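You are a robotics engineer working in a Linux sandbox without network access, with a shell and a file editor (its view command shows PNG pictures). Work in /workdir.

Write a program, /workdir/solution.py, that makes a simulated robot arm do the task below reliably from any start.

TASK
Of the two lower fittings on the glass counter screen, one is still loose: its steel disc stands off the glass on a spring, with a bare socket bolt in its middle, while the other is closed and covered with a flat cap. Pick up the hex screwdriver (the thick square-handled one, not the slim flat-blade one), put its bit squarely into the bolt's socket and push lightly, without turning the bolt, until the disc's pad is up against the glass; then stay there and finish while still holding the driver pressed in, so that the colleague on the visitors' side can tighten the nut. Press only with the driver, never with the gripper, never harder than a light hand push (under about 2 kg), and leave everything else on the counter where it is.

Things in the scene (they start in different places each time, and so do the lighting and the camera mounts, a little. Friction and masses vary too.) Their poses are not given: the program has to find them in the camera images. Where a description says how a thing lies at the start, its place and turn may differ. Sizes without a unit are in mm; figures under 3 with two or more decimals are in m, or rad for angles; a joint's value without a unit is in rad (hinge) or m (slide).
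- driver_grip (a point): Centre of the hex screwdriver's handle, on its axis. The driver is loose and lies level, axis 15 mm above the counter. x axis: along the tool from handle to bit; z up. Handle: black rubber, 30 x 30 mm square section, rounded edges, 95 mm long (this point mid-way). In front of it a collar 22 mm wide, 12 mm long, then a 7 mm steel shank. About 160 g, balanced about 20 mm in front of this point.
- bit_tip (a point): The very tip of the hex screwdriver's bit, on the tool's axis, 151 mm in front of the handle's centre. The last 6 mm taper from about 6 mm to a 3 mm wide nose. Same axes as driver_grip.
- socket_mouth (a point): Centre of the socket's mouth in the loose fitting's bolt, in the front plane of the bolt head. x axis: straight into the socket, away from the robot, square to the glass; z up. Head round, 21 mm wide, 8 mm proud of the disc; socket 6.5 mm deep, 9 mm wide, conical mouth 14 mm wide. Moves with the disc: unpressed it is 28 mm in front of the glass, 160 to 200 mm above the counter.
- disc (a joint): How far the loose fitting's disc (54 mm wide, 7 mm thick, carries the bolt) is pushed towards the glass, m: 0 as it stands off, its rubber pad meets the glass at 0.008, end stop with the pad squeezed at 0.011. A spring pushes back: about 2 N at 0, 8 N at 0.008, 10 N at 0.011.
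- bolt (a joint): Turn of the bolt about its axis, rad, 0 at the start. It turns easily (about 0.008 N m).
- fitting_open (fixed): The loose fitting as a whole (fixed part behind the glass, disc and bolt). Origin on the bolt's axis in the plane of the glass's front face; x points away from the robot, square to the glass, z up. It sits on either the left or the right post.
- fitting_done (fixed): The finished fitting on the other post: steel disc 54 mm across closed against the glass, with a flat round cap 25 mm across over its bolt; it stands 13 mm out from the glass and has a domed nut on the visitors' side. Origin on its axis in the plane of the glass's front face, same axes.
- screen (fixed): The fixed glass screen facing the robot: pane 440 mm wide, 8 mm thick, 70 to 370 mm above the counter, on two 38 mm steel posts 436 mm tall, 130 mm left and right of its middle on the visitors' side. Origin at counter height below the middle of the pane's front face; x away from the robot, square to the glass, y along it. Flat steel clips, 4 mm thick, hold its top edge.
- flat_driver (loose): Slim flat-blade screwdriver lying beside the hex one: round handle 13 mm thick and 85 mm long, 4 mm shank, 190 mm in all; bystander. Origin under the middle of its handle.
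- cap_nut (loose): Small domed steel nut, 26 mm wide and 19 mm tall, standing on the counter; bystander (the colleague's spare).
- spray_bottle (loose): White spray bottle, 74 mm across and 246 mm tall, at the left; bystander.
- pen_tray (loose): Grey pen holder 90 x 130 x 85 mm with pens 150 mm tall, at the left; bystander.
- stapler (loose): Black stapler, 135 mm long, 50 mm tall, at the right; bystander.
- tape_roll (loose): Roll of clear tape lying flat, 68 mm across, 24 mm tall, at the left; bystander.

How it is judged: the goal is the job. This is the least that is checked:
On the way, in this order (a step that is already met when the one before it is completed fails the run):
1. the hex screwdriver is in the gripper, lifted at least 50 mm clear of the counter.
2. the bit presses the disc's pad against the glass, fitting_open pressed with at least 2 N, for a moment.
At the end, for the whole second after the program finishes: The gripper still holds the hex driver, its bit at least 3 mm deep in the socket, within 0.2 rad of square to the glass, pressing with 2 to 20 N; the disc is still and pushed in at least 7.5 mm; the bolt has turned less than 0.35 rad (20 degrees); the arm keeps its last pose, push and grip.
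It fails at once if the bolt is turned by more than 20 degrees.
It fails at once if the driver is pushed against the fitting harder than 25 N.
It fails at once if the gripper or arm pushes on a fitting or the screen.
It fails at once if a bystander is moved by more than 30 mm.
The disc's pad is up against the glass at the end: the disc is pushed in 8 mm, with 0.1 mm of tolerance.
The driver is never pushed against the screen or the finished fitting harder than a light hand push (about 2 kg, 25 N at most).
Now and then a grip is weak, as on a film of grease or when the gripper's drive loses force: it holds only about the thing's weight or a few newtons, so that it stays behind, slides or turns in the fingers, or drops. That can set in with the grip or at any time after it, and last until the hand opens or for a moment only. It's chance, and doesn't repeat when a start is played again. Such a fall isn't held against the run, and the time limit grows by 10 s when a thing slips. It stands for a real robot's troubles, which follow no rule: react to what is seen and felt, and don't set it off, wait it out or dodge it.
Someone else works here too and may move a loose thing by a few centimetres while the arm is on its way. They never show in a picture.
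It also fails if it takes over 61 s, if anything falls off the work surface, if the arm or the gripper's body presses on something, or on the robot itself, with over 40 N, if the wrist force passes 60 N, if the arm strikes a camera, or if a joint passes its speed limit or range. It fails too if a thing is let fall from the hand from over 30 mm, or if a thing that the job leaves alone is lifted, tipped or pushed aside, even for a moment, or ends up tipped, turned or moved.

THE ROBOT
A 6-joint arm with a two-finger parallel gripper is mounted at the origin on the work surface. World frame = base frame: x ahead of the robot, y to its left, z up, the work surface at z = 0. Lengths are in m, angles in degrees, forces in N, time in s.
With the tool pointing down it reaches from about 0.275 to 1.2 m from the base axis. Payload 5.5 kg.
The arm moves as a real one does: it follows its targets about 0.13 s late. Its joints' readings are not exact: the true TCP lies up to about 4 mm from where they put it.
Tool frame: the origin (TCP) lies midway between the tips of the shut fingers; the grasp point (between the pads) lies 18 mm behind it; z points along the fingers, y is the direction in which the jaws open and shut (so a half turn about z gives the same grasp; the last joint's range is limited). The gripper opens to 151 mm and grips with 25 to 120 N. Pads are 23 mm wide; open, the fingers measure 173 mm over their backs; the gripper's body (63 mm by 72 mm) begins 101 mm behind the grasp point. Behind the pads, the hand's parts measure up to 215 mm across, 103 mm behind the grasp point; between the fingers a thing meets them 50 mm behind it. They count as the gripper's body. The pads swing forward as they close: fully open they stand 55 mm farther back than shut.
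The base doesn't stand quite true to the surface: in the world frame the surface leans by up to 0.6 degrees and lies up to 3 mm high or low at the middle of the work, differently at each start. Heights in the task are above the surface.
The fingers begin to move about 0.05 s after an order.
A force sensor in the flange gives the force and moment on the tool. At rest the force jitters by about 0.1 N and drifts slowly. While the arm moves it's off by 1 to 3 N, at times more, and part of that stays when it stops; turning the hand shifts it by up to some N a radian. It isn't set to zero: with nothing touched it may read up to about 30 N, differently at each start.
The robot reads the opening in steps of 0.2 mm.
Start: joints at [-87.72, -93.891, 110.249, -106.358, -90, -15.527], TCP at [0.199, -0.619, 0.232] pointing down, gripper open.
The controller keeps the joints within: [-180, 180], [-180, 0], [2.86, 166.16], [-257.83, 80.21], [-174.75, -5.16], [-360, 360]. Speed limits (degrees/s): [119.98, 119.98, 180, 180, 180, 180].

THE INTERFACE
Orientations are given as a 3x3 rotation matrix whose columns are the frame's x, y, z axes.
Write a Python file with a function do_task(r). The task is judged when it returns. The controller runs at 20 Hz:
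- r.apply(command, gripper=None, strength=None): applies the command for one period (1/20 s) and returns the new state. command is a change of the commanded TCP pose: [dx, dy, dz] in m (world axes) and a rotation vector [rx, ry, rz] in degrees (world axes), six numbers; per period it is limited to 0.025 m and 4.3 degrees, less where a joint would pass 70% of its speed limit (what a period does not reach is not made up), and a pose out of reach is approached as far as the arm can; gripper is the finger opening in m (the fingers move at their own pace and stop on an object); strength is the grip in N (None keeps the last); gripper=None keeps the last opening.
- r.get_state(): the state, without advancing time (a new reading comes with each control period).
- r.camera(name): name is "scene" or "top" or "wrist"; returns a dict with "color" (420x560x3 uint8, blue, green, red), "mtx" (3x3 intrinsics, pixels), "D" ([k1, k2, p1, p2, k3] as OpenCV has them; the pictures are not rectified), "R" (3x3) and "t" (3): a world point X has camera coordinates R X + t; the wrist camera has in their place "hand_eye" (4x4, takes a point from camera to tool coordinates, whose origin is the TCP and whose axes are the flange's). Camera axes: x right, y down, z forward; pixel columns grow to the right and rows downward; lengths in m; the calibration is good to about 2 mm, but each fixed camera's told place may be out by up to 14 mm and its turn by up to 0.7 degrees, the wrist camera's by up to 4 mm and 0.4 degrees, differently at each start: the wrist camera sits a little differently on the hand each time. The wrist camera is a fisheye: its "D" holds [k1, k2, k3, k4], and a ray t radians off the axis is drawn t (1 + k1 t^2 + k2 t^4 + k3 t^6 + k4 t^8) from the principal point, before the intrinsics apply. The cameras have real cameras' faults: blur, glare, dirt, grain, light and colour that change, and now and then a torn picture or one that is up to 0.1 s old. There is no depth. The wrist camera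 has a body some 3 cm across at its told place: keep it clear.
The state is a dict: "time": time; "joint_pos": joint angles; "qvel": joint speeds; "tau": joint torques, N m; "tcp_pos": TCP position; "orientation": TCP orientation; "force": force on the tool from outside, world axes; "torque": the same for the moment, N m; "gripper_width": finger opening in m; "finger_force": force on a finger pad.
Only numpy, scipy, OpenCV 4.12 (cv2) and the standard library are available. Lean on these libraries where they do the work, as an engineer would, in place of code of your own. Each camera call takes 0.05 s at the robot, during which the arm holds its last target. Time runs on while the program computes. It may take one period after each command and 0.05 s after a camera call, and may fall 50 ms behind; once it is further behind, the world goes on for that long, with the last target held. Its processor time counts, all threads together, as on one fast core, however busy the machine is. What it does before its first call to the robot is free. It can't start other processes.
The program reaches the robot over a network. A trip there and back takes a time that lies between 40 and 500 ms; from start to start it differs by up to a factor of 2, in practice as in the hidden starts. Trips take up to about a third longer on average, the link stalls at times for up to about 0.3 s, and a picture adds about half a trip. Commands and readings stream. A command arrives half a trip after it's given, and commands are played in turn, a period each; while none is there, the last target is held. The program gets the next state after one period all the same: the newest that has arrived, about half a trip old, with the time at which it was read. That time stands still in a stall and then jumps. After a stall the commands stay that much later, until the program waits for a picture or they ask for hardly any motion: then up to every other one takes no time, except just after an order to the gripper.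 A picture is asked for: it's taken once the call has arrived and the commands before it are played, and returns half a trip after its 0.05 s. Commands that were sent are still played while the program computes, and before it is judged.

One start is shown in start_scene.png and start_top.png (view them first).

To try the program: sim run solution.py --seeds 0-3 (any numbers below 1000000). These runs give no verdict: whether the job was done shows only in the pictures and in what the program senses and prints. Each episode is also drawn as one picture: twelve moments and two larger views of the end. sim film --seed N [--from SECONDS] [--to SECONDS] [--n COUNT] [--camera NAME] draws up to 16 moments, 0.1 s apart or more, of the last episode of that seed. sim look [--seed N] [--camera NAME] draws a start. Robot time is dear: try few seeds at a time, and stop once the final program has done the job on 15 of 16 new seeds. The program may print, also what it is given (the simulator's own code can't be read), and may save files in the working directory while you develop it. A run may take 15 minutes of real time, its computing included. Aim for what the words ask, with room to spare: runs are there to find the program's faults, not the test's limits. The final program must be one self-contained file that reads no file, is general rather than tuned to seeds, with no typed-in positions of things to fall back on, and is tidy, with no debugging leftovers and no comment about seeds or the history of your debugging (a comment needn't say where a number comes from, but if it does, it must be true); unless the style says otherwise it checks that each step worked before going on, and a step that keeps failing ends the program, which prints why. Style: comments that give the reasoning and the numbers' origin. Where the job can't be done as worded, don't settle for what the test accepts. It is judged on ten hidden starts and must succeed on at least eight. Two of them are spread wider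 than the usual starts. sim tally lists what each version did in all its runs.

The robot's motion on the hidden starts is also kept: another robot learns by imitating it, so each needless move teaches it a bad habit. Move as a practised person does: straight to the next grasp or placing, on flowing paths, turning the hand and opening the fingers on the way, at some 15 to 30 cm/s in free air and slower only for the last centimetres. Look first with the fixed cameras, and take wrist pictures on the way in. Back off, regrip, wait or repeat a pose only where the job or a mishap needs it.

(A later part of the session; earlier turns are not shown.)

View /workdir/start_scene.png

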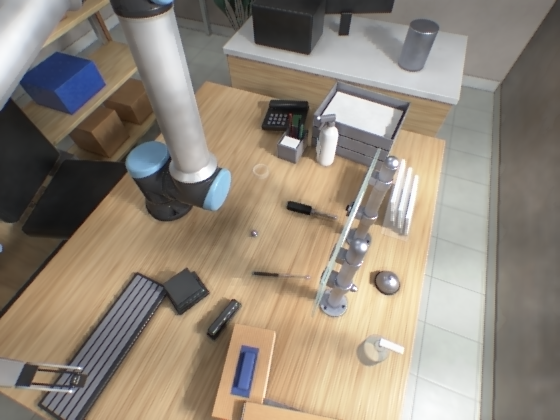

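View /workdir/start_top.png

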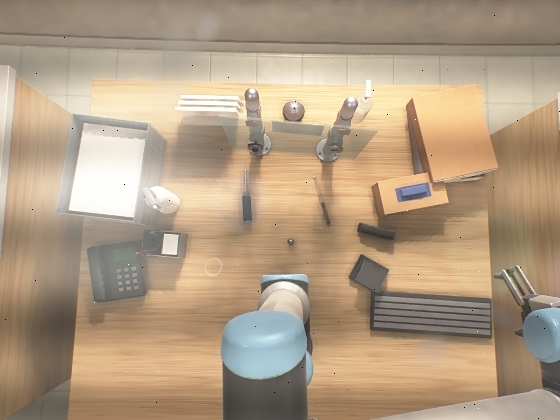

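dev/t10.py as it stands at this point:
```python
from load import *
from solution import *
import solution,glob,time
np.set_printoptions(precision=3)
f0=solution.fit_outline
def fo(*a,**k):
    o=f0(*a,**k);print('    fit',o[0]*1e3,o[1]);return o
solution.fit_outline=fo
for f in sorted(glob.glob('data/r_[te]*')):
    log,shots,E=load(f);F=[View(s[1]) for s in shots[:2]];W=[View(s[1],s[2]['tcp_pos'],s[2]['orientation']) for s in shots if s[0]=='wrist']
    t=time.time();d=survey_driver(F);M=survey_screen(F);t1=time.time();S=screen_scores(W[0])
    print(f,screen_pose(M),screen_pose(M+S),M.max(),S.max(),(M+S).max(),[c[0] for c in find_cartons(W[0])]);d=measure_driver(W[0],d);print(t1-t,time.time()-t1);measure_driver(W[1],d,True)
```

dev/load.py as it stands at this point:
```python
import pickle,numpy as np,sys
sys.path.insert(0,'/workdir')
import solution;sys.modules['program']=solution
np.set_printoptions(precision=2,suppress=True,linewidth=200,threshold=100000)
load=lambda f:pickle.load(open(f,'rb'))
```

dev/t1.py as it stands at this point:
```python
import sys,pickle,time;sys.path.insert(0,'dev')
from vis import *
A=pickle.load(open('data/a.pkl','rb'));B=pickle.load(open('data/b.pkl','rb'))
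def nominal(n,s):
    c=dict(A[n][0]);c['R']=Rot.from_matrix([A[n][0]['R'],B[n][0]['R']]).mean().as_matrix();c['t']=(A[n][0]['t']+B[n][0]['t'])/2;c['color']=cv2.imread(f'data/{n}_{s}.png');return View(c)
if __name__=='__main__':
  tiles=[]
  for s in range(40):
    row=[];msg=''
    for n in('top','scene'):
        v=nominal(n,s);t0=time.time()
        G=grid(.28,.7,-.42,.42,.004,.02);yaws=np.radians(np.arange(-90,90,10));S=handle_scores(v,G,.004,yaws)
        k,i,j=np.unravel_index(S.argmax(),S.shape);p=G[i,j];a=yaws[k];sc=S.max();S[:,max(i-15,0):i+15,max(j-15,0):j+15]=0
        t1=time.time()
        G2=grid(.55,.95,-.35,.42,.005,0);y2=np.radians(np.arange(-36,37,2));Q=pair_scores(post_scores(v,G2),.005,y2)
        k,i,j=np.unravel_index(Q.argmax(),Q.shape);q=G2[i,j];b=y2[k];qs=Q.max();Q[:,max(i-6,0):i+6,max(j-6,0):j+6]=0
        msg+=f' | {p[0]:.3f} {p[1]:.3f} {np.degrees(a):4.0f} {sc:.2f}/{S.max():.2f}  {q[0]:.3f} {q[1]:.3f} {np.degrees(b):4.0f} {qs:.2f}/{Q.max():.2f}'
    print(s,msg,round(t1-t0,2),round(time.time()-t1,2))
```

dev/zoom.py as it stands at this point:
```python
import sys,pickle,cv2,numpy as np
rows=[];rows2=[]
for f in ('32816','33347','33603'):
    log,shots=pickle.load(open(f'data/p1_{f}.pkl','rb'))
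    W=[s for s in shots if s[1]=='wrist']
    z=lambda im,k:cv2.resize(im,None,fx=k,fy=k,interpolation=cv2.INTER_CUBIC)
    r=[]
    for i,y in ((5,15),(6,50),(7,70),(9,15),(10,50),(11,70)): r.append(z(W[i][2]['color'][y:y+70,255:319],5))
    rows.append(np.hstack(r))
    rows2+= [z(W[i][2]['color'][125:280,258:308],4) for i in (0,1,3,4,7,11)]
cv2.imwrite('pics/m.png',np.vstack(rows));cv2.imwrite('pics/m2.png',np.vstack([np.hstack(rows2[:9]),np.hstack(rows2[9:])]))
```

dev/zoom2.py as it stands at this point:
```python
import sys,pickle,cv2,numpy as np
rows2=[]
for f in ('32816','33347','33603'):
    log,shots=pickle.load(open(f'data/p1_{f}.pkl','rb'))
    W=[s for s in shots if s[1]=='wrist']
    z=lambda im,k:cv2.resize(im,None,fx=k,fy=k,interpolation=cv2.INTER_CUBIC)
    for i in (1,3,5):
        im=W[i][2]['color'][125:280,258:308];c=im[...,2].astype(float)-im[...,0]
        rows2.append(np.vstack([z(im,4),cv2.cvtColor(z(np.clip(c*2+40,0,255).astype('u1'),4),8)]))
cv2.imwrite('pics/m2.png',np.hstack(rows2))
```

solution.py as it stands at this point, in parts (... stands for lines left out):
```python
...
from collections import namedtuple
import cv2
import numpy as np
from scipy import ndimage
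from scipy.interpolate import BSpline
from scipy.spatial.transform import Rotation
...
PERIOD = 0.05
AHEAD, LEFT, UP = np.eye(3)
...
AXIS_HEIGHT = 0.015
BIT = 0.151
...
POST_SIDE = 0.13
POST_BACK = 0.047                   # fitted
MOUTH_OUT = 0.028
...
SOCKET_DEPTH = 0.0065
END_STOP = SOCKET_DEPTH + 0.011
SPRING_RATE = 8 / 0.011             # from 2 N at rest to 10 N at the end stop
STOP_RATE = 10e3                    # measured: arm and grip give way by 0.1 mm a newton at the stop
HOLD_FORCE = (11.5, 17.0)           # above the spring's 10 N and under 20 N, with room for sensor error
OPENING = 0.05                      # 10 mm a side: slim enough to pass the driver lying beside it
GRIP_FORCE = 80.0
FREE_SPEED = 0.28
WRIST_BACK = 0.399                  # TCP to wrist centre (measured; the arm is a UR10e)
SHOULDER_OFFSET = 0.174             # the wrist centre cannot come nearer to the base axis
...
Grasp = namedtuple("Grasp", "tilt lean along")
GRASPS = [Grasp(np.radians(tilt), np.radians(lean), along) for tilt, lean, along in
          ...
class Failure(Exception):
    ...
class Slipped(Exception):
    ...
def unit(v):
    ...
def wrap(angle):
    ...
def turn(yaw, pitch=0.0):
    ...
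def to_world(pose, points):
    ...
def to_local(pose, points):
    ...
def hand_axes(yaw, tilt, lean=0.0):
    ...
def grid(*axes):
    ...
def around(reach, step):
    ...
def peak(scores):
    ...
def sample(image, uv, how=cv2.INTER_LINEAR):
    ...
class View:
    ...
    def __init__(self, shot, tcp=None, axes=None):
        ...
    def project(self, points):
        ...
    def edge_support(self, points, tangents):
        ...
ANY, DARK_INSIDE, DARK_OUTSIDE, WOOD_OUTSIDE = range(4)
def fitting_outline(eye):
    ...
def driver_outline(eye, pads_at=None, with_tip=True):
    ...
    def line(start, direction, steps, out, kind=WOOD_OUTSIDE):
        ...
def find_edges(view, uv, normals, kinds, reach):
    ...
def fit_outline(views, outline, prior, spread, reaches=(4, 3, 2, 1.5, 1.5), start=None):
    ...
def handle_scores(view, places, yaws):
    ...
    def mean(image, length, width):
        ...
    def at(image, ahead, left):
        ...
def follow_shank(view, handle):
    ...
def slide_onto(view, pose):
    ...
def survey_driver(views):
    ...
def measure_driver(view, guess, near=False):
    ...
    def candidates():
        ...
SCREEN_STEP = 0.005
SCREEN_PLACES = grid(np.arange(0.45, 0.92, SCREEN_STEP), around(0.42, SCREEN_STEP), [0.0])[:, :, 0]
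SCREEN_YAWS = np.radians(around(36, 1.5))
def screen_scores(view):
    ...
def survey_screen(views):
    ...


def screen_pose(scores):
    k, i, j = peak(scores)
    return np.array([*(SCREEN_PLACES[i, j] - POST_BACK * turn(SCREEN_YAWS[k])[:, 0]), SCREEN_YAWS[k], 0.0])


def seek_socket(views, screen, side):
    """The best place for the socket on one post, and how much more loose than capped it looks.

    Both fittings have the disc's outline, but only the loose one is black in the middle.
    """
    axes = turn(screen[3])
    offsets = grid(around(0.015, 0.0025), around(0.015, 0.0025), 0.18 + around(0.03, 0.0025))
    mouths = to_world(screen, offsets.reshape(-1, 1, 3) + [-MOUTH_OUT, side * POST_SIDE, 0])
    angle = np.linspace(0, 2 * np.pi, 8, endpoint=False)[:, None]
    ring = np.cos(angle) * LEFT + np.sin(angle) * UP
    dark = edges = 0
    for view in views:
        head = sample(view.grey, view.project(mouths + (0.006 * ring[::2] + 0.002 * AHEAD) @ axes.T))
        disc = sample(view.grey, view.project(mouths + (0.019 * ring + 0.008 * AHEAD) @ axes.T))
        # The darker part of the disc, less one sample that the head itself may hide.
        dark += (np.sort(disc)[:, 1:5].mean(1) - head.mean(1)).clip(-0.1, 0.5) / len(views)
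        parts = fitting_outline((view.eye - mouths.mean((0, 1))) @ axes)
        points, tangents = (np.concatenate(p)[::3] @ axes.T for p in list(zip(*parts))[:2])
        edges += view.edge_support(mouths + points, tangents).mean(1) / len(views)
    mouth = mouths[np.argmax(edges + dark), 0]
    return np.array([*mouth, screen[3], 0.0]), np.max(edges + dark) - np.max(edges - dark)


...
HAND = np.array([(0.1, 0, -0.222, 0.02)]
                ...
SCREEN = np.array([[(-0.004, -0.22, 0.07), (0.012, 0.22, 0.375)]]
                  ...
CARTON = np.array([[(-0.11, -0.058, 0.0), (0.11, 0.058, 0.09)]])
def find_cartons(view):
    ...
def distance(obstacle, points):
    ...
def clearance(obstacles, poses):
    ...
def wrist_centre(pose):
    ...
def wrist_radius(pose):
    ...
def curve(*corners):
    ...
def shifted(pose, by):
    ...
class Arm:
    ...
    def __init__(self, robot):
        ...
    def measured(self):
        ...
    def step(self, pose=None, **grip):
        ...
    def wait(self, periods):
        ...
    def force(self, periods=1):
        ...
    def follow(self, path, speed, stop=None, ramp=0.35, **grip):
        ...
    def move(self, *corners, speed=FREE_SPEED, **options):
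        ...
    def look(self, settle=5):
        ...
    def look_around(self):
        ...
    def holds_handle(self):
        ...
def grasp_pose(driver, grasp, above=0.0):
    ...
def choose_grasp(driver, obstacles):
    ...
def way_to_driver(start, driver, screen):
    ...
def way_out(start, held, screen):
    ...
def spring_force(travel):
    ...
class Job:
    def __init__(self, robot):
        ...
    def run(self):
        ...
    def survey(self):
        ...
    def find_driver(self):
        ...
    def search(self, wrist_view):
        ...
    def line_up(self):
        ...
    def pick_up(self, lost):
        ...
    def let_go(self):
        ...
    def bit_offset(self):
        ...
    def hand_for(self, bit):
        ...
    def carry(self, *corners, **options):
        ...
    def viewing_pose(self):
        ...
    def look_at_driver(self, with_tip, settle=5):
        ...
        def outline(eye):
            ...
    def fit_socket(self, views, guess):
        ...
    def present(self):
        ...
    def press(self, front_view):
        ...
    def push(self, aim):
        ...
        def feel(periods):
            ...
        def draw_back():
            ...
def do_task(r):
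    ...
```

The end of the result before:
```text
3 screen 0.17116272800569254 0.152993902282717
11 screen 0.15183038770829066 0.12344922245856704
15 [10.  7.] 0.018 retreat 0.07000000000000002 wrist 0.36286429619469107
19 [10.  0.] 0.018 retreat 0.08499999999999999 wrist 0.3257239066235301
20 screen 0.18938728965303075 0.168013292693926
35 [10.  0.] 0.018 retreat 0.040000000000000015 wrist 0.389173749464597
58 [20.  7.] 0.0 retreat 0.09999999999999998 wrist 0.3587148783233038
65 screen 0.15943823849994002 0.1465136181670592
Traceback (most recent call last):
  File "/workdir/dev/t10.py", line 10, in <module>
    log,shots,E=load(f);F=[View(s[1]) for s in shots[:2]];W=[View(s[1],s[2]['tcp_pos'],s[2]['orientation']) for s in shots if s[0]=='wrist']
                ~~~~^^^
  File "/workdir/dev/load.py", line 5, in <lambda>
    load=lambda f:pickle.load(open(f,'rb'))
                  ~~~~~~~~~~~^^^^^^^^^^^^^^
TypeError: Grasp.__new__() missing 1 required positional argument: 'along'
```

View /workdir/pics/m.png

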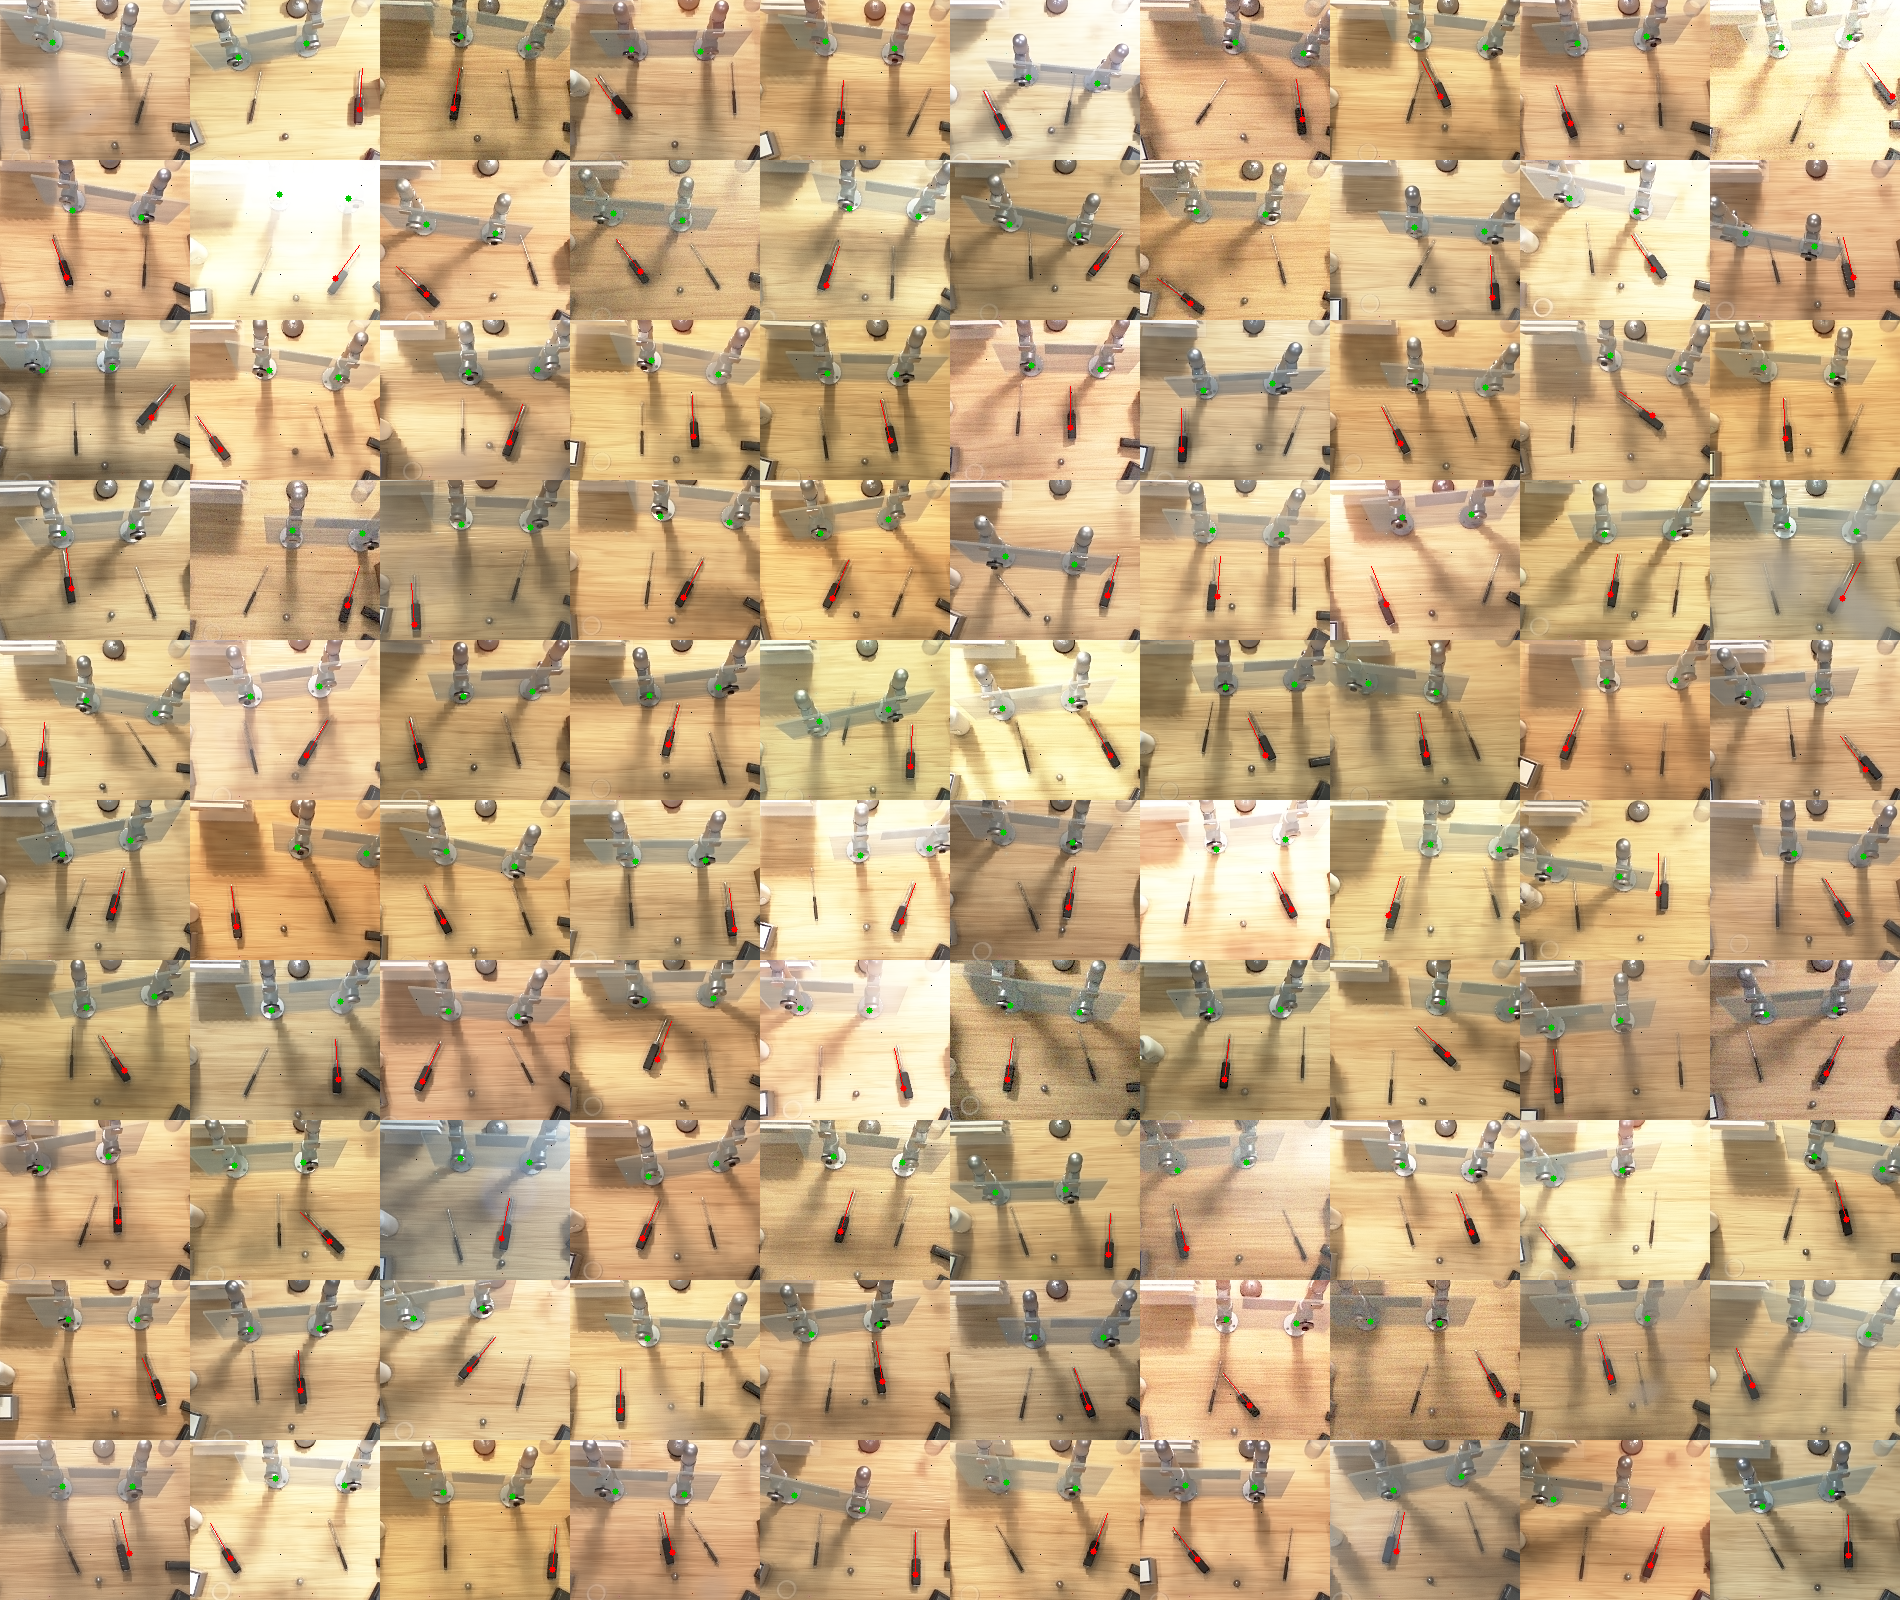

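```bash
cd /workdir; sed -i 's/r_\[te\]/r_t/' dev/t10.py; python3 dev/t10.py; cat solution.py dev/rec.py dev/trace.py > dev/run.py; sim run dev/run.py --seeds 9,11,19,58
```

```text
data/r_t_13851.pkl [ 0.664 -0.083  0.    -0.157  0.   ] [ 0.664 -0.088  0.    -0.157  0.   ] 0.34014093431244635 0.2290672404756584 0.5275510514093927 [array([ 0.551, -0.443,  0.   ,  1.774,  0.   ])]
    fit [ 437.453 -213.2     19.215  113.492    0.589] [0.917]
0.4119257926940918 0.14303302764892578
    fit [ 436.521 -214.024   20.1    111.948    0.814] [1.]
data/r_t_3363.pkl [0.683 0.03  0.    0.105 0.   ] [0.678 0.035 0.    0.105 0.   ] 0.29826272848893465 0.28008405063205505 0.5669162526937817 []
    fit [420.976 195.985  15.996 392.76    0.599] [0.972]
0.35563063621520996 0.1232144832611084
    fit [420.389 194.64   16.311 388.422   1.017] [1.]
data/r_t_33974.pkl [ 0.678 -0.045  0.    -0.105  0.   ] [ 0.678 -0.046  0.    -0.079  0.   ] 0.361237733348313 0.24328958857048208 0.581322488393688 []
    fit [528.995  -8.287  18.44  431.614   0.079] [1.]
0.3601953983306885 0.12841582298278809
    fit [528.254  -9.456  18.853 427.988   0.277] [1.]
seed 9: ran (14.17 s, 0.61 s of it while the program computed)
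  peaks (forces smoothed over 0.04 s; joint_speed as a share of its limit): {'wrist_N': 13.28, 'joint_speed': 0.35}; upsets: ['driver was moved 22 mm at 2.8 s']
  printed:
      survey_driver [ 0.5166 -0.256   0.015   0.5736  0.    ]
      screen_pose [ 0.6884 -0.0011  0.      0.1309  0.    ]
      fit_outline driv [ 514.4 -278.5   14.6  604.4    1.3] d[ 0.8 -1.5 -0.4 24.9  1.3] [1.]
      screen_pose [ 0.6934 -0.0111  0.      0.1309  0.    ]
      find_cartons [array([ 0.5522, -0.4425,  0.    ,  1.7682,  0.    ])]
      choose_grasp Grasp(tilt=np.float64(0.17453292519943295), lean=np.float64(-0.22689280275926285), along=0.018)
      fit_outline driv [ 513.7 -278.4   16.6  607.     1.2] d[-0.7  0.1  1.6  2.6  1.2] [0.95]
      seek_socket 1 [0.6645 0.1086 0.1625] 0.01
      seek_socket -1 [ 0.6752 -0.1447  0.1975] 0.74
      fit_outline outl [-17.2  -1.1   0.6  10.2   9.7] d[ 0.8 -1.1  0.2 10.2  9.7] [0.97]
      fit_outline outl [-17.3  -1.1   0.2  10.5   2.1] d[ 0.7 -1.1 -0.1 10.5  2.1] [0.98]
      seek_socket -1 [ 0.6752 -0.1447  0.1975] 0.81
      fit_outline fitt [ 676.2 -144.9  195.1  127.6    1.2] d[ 1.  -0.3 -2.4 -3.3  1.2] [0.81]
      fit_outline outl [-17.2  -1.1   0.5   9.7  10.8] d[ 0.1  0.1  0.2 -0.8  8.6] [0.98]
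      fit_outline fitt [ 677.3 -144.7  194.1  116.7    6.3] d[  1.1   0.3  -1.  -14.2   6.3] [0.81 0.92]
    done: holding the disc against the glass with 13.4 N
      push t 8.4-12.8 end [ 18.1   0.1  -0.9 -14.   -1.    1.3] max -14.0 contact 6.4
    /workdir/data/r_t_48812.pkl
seed 11: ran (14.35 s, 0.61 s of it while the program computed)
  peaks (forces smoothed over 0.04 s; joint_speed as a share of its limit): {'wrist_N': 15.58, 'joint_speed': 0.35}
  printed:
      survey_driver [ 0.42   -0.152   0.015  -0.6181  0.    ]
      screen_pose [ 0.6831 -0.0625  0.     -0.0524  0.    ]
      fit_outline driv [  411.5  -103.3    16.2 -1470.2     0.1] d[  0.3 -10.5   1.2  64.2   0.1] [0.13]
      fit_outline driv [ 425.3 -145.    12.1 -629.2   -1.3] d[  0.9  -0.2  -2.9 -11.2  -1.3] [0.97]
      screen_pose [ 0.6881 -0.0575  0.     -0.0524  0.    ]
      find_cartons [array([ 0.5437, -0.4393,  0.    ,  1.7682,  0.    ])]
      fit_outline driv [ 425.6 -144.    11.7 -639.5   -1.3] d[  0.3   1.   -3.3 -10.3  -1.3] [1.]
      seek_socket 1 [0.6711 0.0585 0.1675] -0.05
      seek_socket -1 [ 0.6533 -0.1859  0.185 ] 0.89
      fit_outline outl [-18.   -1.8   6.2  -9.6  -1.7] d[ 0.3 -1.8  0.5 -9.6 -1.7] [0.98]
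      fit_outline outl [-18.   -1.8   6.1  -9.5  -0.5] d[ 0.2 -1.8  0.4 -9.5 -0.5] [0.98]
      seek_socket -1 [ 0.6607 -0.1888  0.18  ] 0.87
      fit_outline fitt [ 654.2 -187.3  184.8  -58.     1.3] d[-6.5  1.4  4.8 -5.6  1.3] [0.92]
      fit_outline outl [-18.1  -1.9   5.3  -8.5   6.3] d[-0.2 -0.1 -0.7  1.   6.8] [0.98]
      fit_outline fitt [ 654.1 -187.5  184.9  -60.4    2.2] d[-0.1 -0.2  0.1 -8.1  2.2] [0.9  0.95]
    done: holding the disc against the glass with 13.4 N
      push t 8.6-12.9 end [ 18.4   0.2  -0.9 -14.5   0.    2.2] max -14.5 contact 6.9
    /workdir/data/r_t_49052.pkl
seed 19: ran (15.82 s, 0.58 s of it while the program computed)
  peaks (forces smoothed over 0.04 s; joint_speed as a share of its limit): {'wrist_N': 17.05, 'joint_speed': 0.44}
  printed:
      survey_driver [ 0.4424 -0.1281  0.015   0.2159  0.    ]
      screen_pose [ 0.5338  0.1486  0.     -0.1833  0.    ]
      fit_outline driv [ 453.2 -135.8   17.1  232.     1.1] d[ 0.5  0.9  2.1 -8.9  1.1] [1.]
      screen_pose [ 0.5388  0.1336  0.     -0.1833  0.    ]
      find_cartons []
      fit_outline driv [ 453.3 -134.9   14.9  229.1    1.5] d[ 0.1  0.9 -0.1 -2.9  1.5] [1.]
      seek_socket 1 [0.5483 0.2564 0.2025] -0.05
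      seek_socket -1 [0.4943 0.0198 0.175 ] 0.23
      fit_outline outl [-18.    1.9   5.4  -4.4  -7.5] d[ 0.2  1.9 -0.2 -4.4 -7.5] [0.98]
      fit_outline outl [-17.9   1.    5.6   5.2  -2.5] d[ 0.2  1.  -0.1  5.2 -2.5] [0.98]
      seek_socket -1 [0.4876 0.0108 0.1925] 0.84
      fit_outline fitt [ 489.5   11.   191.7 -180.8   -0.7] d[ 1.9  0.2 -0.8  2.4 -0.7] [0.92]
      fit_outline outl [-18.2   1.9   4.6  -3.5   3. ] d[-0.3  0.9 -0.9 -8.6  5.4] [0.98]
      fit_outline fitt [ 489.4   11.2  191.8 -183.2   -1.8] d[-0.1  0.2  0.1  0.1 -1.8] [0.92 0.94]
    done: holding the disc against the glass with 13.5 N
      push t 10.2-14.4 end [ 18.3   0.1  -0.9 -14.4   0.3   2.5] max -14.4 contact 6.8
    /workdir/data/r_t_29015.pkl
seed 58: ran (17.76 s, 0.6 s of it while the program computed)
  peaks (forces smoothed over 0.04 s; joint_speed as a share of its limit): {'wrist_N': 13.97, 'joint_speed': 0.43}; upsets: ['driver was moved 17 mm at 2.8 s']
  printed:
      survey_driver [ 0.5346 -0.1254  0.015  -0.0251  0.    ]
      screen_pose [ 0.5733  0.1549  0.     -0.1047  0.    ]
      fit_outline driv [ 532.4 -133.1   13.3  -25.1    1.5] d[-0.  -0.4 -1.7  0.1  1.5] [0.91]
      screen_pose [ 0.5783  0.1649  0.     -0.1047  0.    ]
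      find_cartons []
      fit_outline driv [ 532.1 -132.7   11.9  -31.9    1. ] d[-0.3  0.4 -3.1 -6.8  1. ] [0.99]
      seek_socket 1 [0.5805 0.3105 0.17  ] -0.03
      seek_socket -1 [0.5313 0.0341 0.195 ] 0.00
      fit_outline outl [-17.8   1.2   4.9  -0.5  11.8] d[ 0.2  1.2 -0.9 -0.5 11.8] [0.98]
      fit_outline outl [-17.9   1.2   5.1  -0.5   3.8] d[ 0.2  1.2 -0.8 -0.5  3.8] [0.98]
      seek_socket -1 [0.5462 0.0325 0.19  ] -0.09
      fit_outline outl [-17.8   1.2   5.   -0.5  10.9] d[ 0.   0.  -0.   0.   7.1] [0.98]
      fit_outline outl [-17.9   1.2   5.   -0.5   6. ] d[-0.   0.  -0.1  0.   2.1] [0.98]
      seek_socket -1 [0.5512 0.032  0.1875] -0.09
      fit_outline outl [-17.9   1.1   5.    0.7   7.4] d[-0.  -0.1  0.   1.1  1.5] [0.97]
      fit_outline outl [-17.9   1.1   5.    0.7   6.3] d[-0.  -0.1  0.   1.2  0.3] [0.97]
      seek_socket 1 [0.5637 0.2946 0.175 ] 0.36
      fit_outline fitt [ 565.2  294.3  172.  -109.6    1.3] d[ 1.4 -0.4 -3.  -4.9  1.3] [0.89]
      fit_outline outl [-18.2   1.2   3.8   0.3  17.5] d[-0.4  0.  -1.2 -0.5 11.2] [1.]
      fit_outline fitt [ 565.5  294.   171.6 -106.9    3.8] d[ 0.4 -0.3 -0.4 -2.2  3.8] [0.89 0.94]
    done: holding the disc against the glass with 13.8 N
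      push t 11.9-16.3 end [ 18.2  -0.1  -1.  -14.8  -0.4   2.6] max -14.8 contact 6.5
    /workdir/data/r_t_35315.pkl
seed 9 drawn, picture: /workdir/pics/film_15_9.png
seed 11 drawn, picture: /workdir/pics/film_15_11.png
seed 19 drawn, picture: /workdir/pics/film_15_19.png
seed 58 drawn, picture: /workdir/pics/film_15_58.png
4 run
```

```bash
cd /workdir; python3 - <<'E'
s=open('solution.py').read()
def rep(a,b,n=1):
    global s
    assert s.count(a)==n,(a,s.count(a));s=s.replace(a,b)
rep("def seek_socket(views, screen, side):","def seek_socket(views, screen, side, reach=0.015):")
rep("grid(around(0.015, 0.0025), around(0.015, 0.0025), 0.18 + around(0.03, 0.0025))","grid(around(reach, 0.0025), around(reach, 0.0025), np.linspace(0.15, 0.21, 25 if views[0].fisheye else 3))")
open('solution.py','w').write(s)
E
cat > dev/t11.py <<'E'
from load import *
from solution import *
import t1,time,glob
def nom(n,s):
    v=t1.nominal(n,s);return View(dict(color=v.bgr,mtx=v.K,D=v.D,R=v.R,t=-v.R@v.eye))
tiles=[];ev=[]
for s in range(100):
    vs=[nom('top',s),nom('scene',s)];q=screen_pose(survey_screen(vs))
    o=[seek_socket(vs[:1],q,sd,.03) for sd in(1,-1)];e=o[0][1]-o[1][1];ev.append(e)
    row=[]
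    for (p,_),sd in zip(o,(1,-1)):
        c=vs[0].project(to_world(q,[-.02,sd*.13,.18]));row.append(cv2.resize(cv2.getRectSubPix(vs[0].shot['color'],(36,36),tuple(c)),None,fx=2.5,fy=2.5,interpolation=2))
    im=np.hstack(row);cv2.putText(im,'%.2f'%abs(e),(2 if e>0 else 130,12),0,.5,(0,0,255),1);tiles.append(cv2.copyMakeBorder(im,2,2,4,4,0))
print(np.sort(np.abs(ev)))
cv2.imwrite('pics/m.png',np.vstack([np.hstack(tiles[i:i+10]) for i in range(0,100,10)]))
log,shots,E=load('data/r_t_35315.pkl');cv2.imwrite('pics/m2.png',np.vstack([np.hstack([s[1]['color'] for s in shots[i:i+3]]) for i in(2,5)]))
E
python3 dev/t11.py
```

View /workdir/pics/m.png

View /workdir/pics/m2.png

```text
[0.05 0.1  0.11 0.12 0.14 0.15 0.2  0.2  0.21 0.25 0.26 0.26 0.26 0.26 0.28 0.29 0.29 0.32 0.32 0.33 0.33 0.33 0.34 0.34 0.34 0.34 0.35 0.35 0.36 0.36 0.37 0.37 0.37 0.37 0.38 0.38 0.39 0.4  0.41
 0.41 0.42 0.42 0.42 0.42 0.42 0.43 0.43 0.43 0.45 0.45 0.45 0.45 0.45 0.46 0.46 0.46 0.46 0.46 0.47 0.47 0.47 0.47 0.47 0.47 0.48 0.48 0.48 0.48 0.48 0.48 0.49 0.49 0.49 0.5  0.5  0.5  0.51 0.51
 0.52 0.52 0.53 0.55 0.56 0.56 0.56 0.58 0.58 0.6  0.6  0.61 0.62 0.62 0.63 0.63 0.64 0.65 0.65 0.65 0.65 0.68]
```

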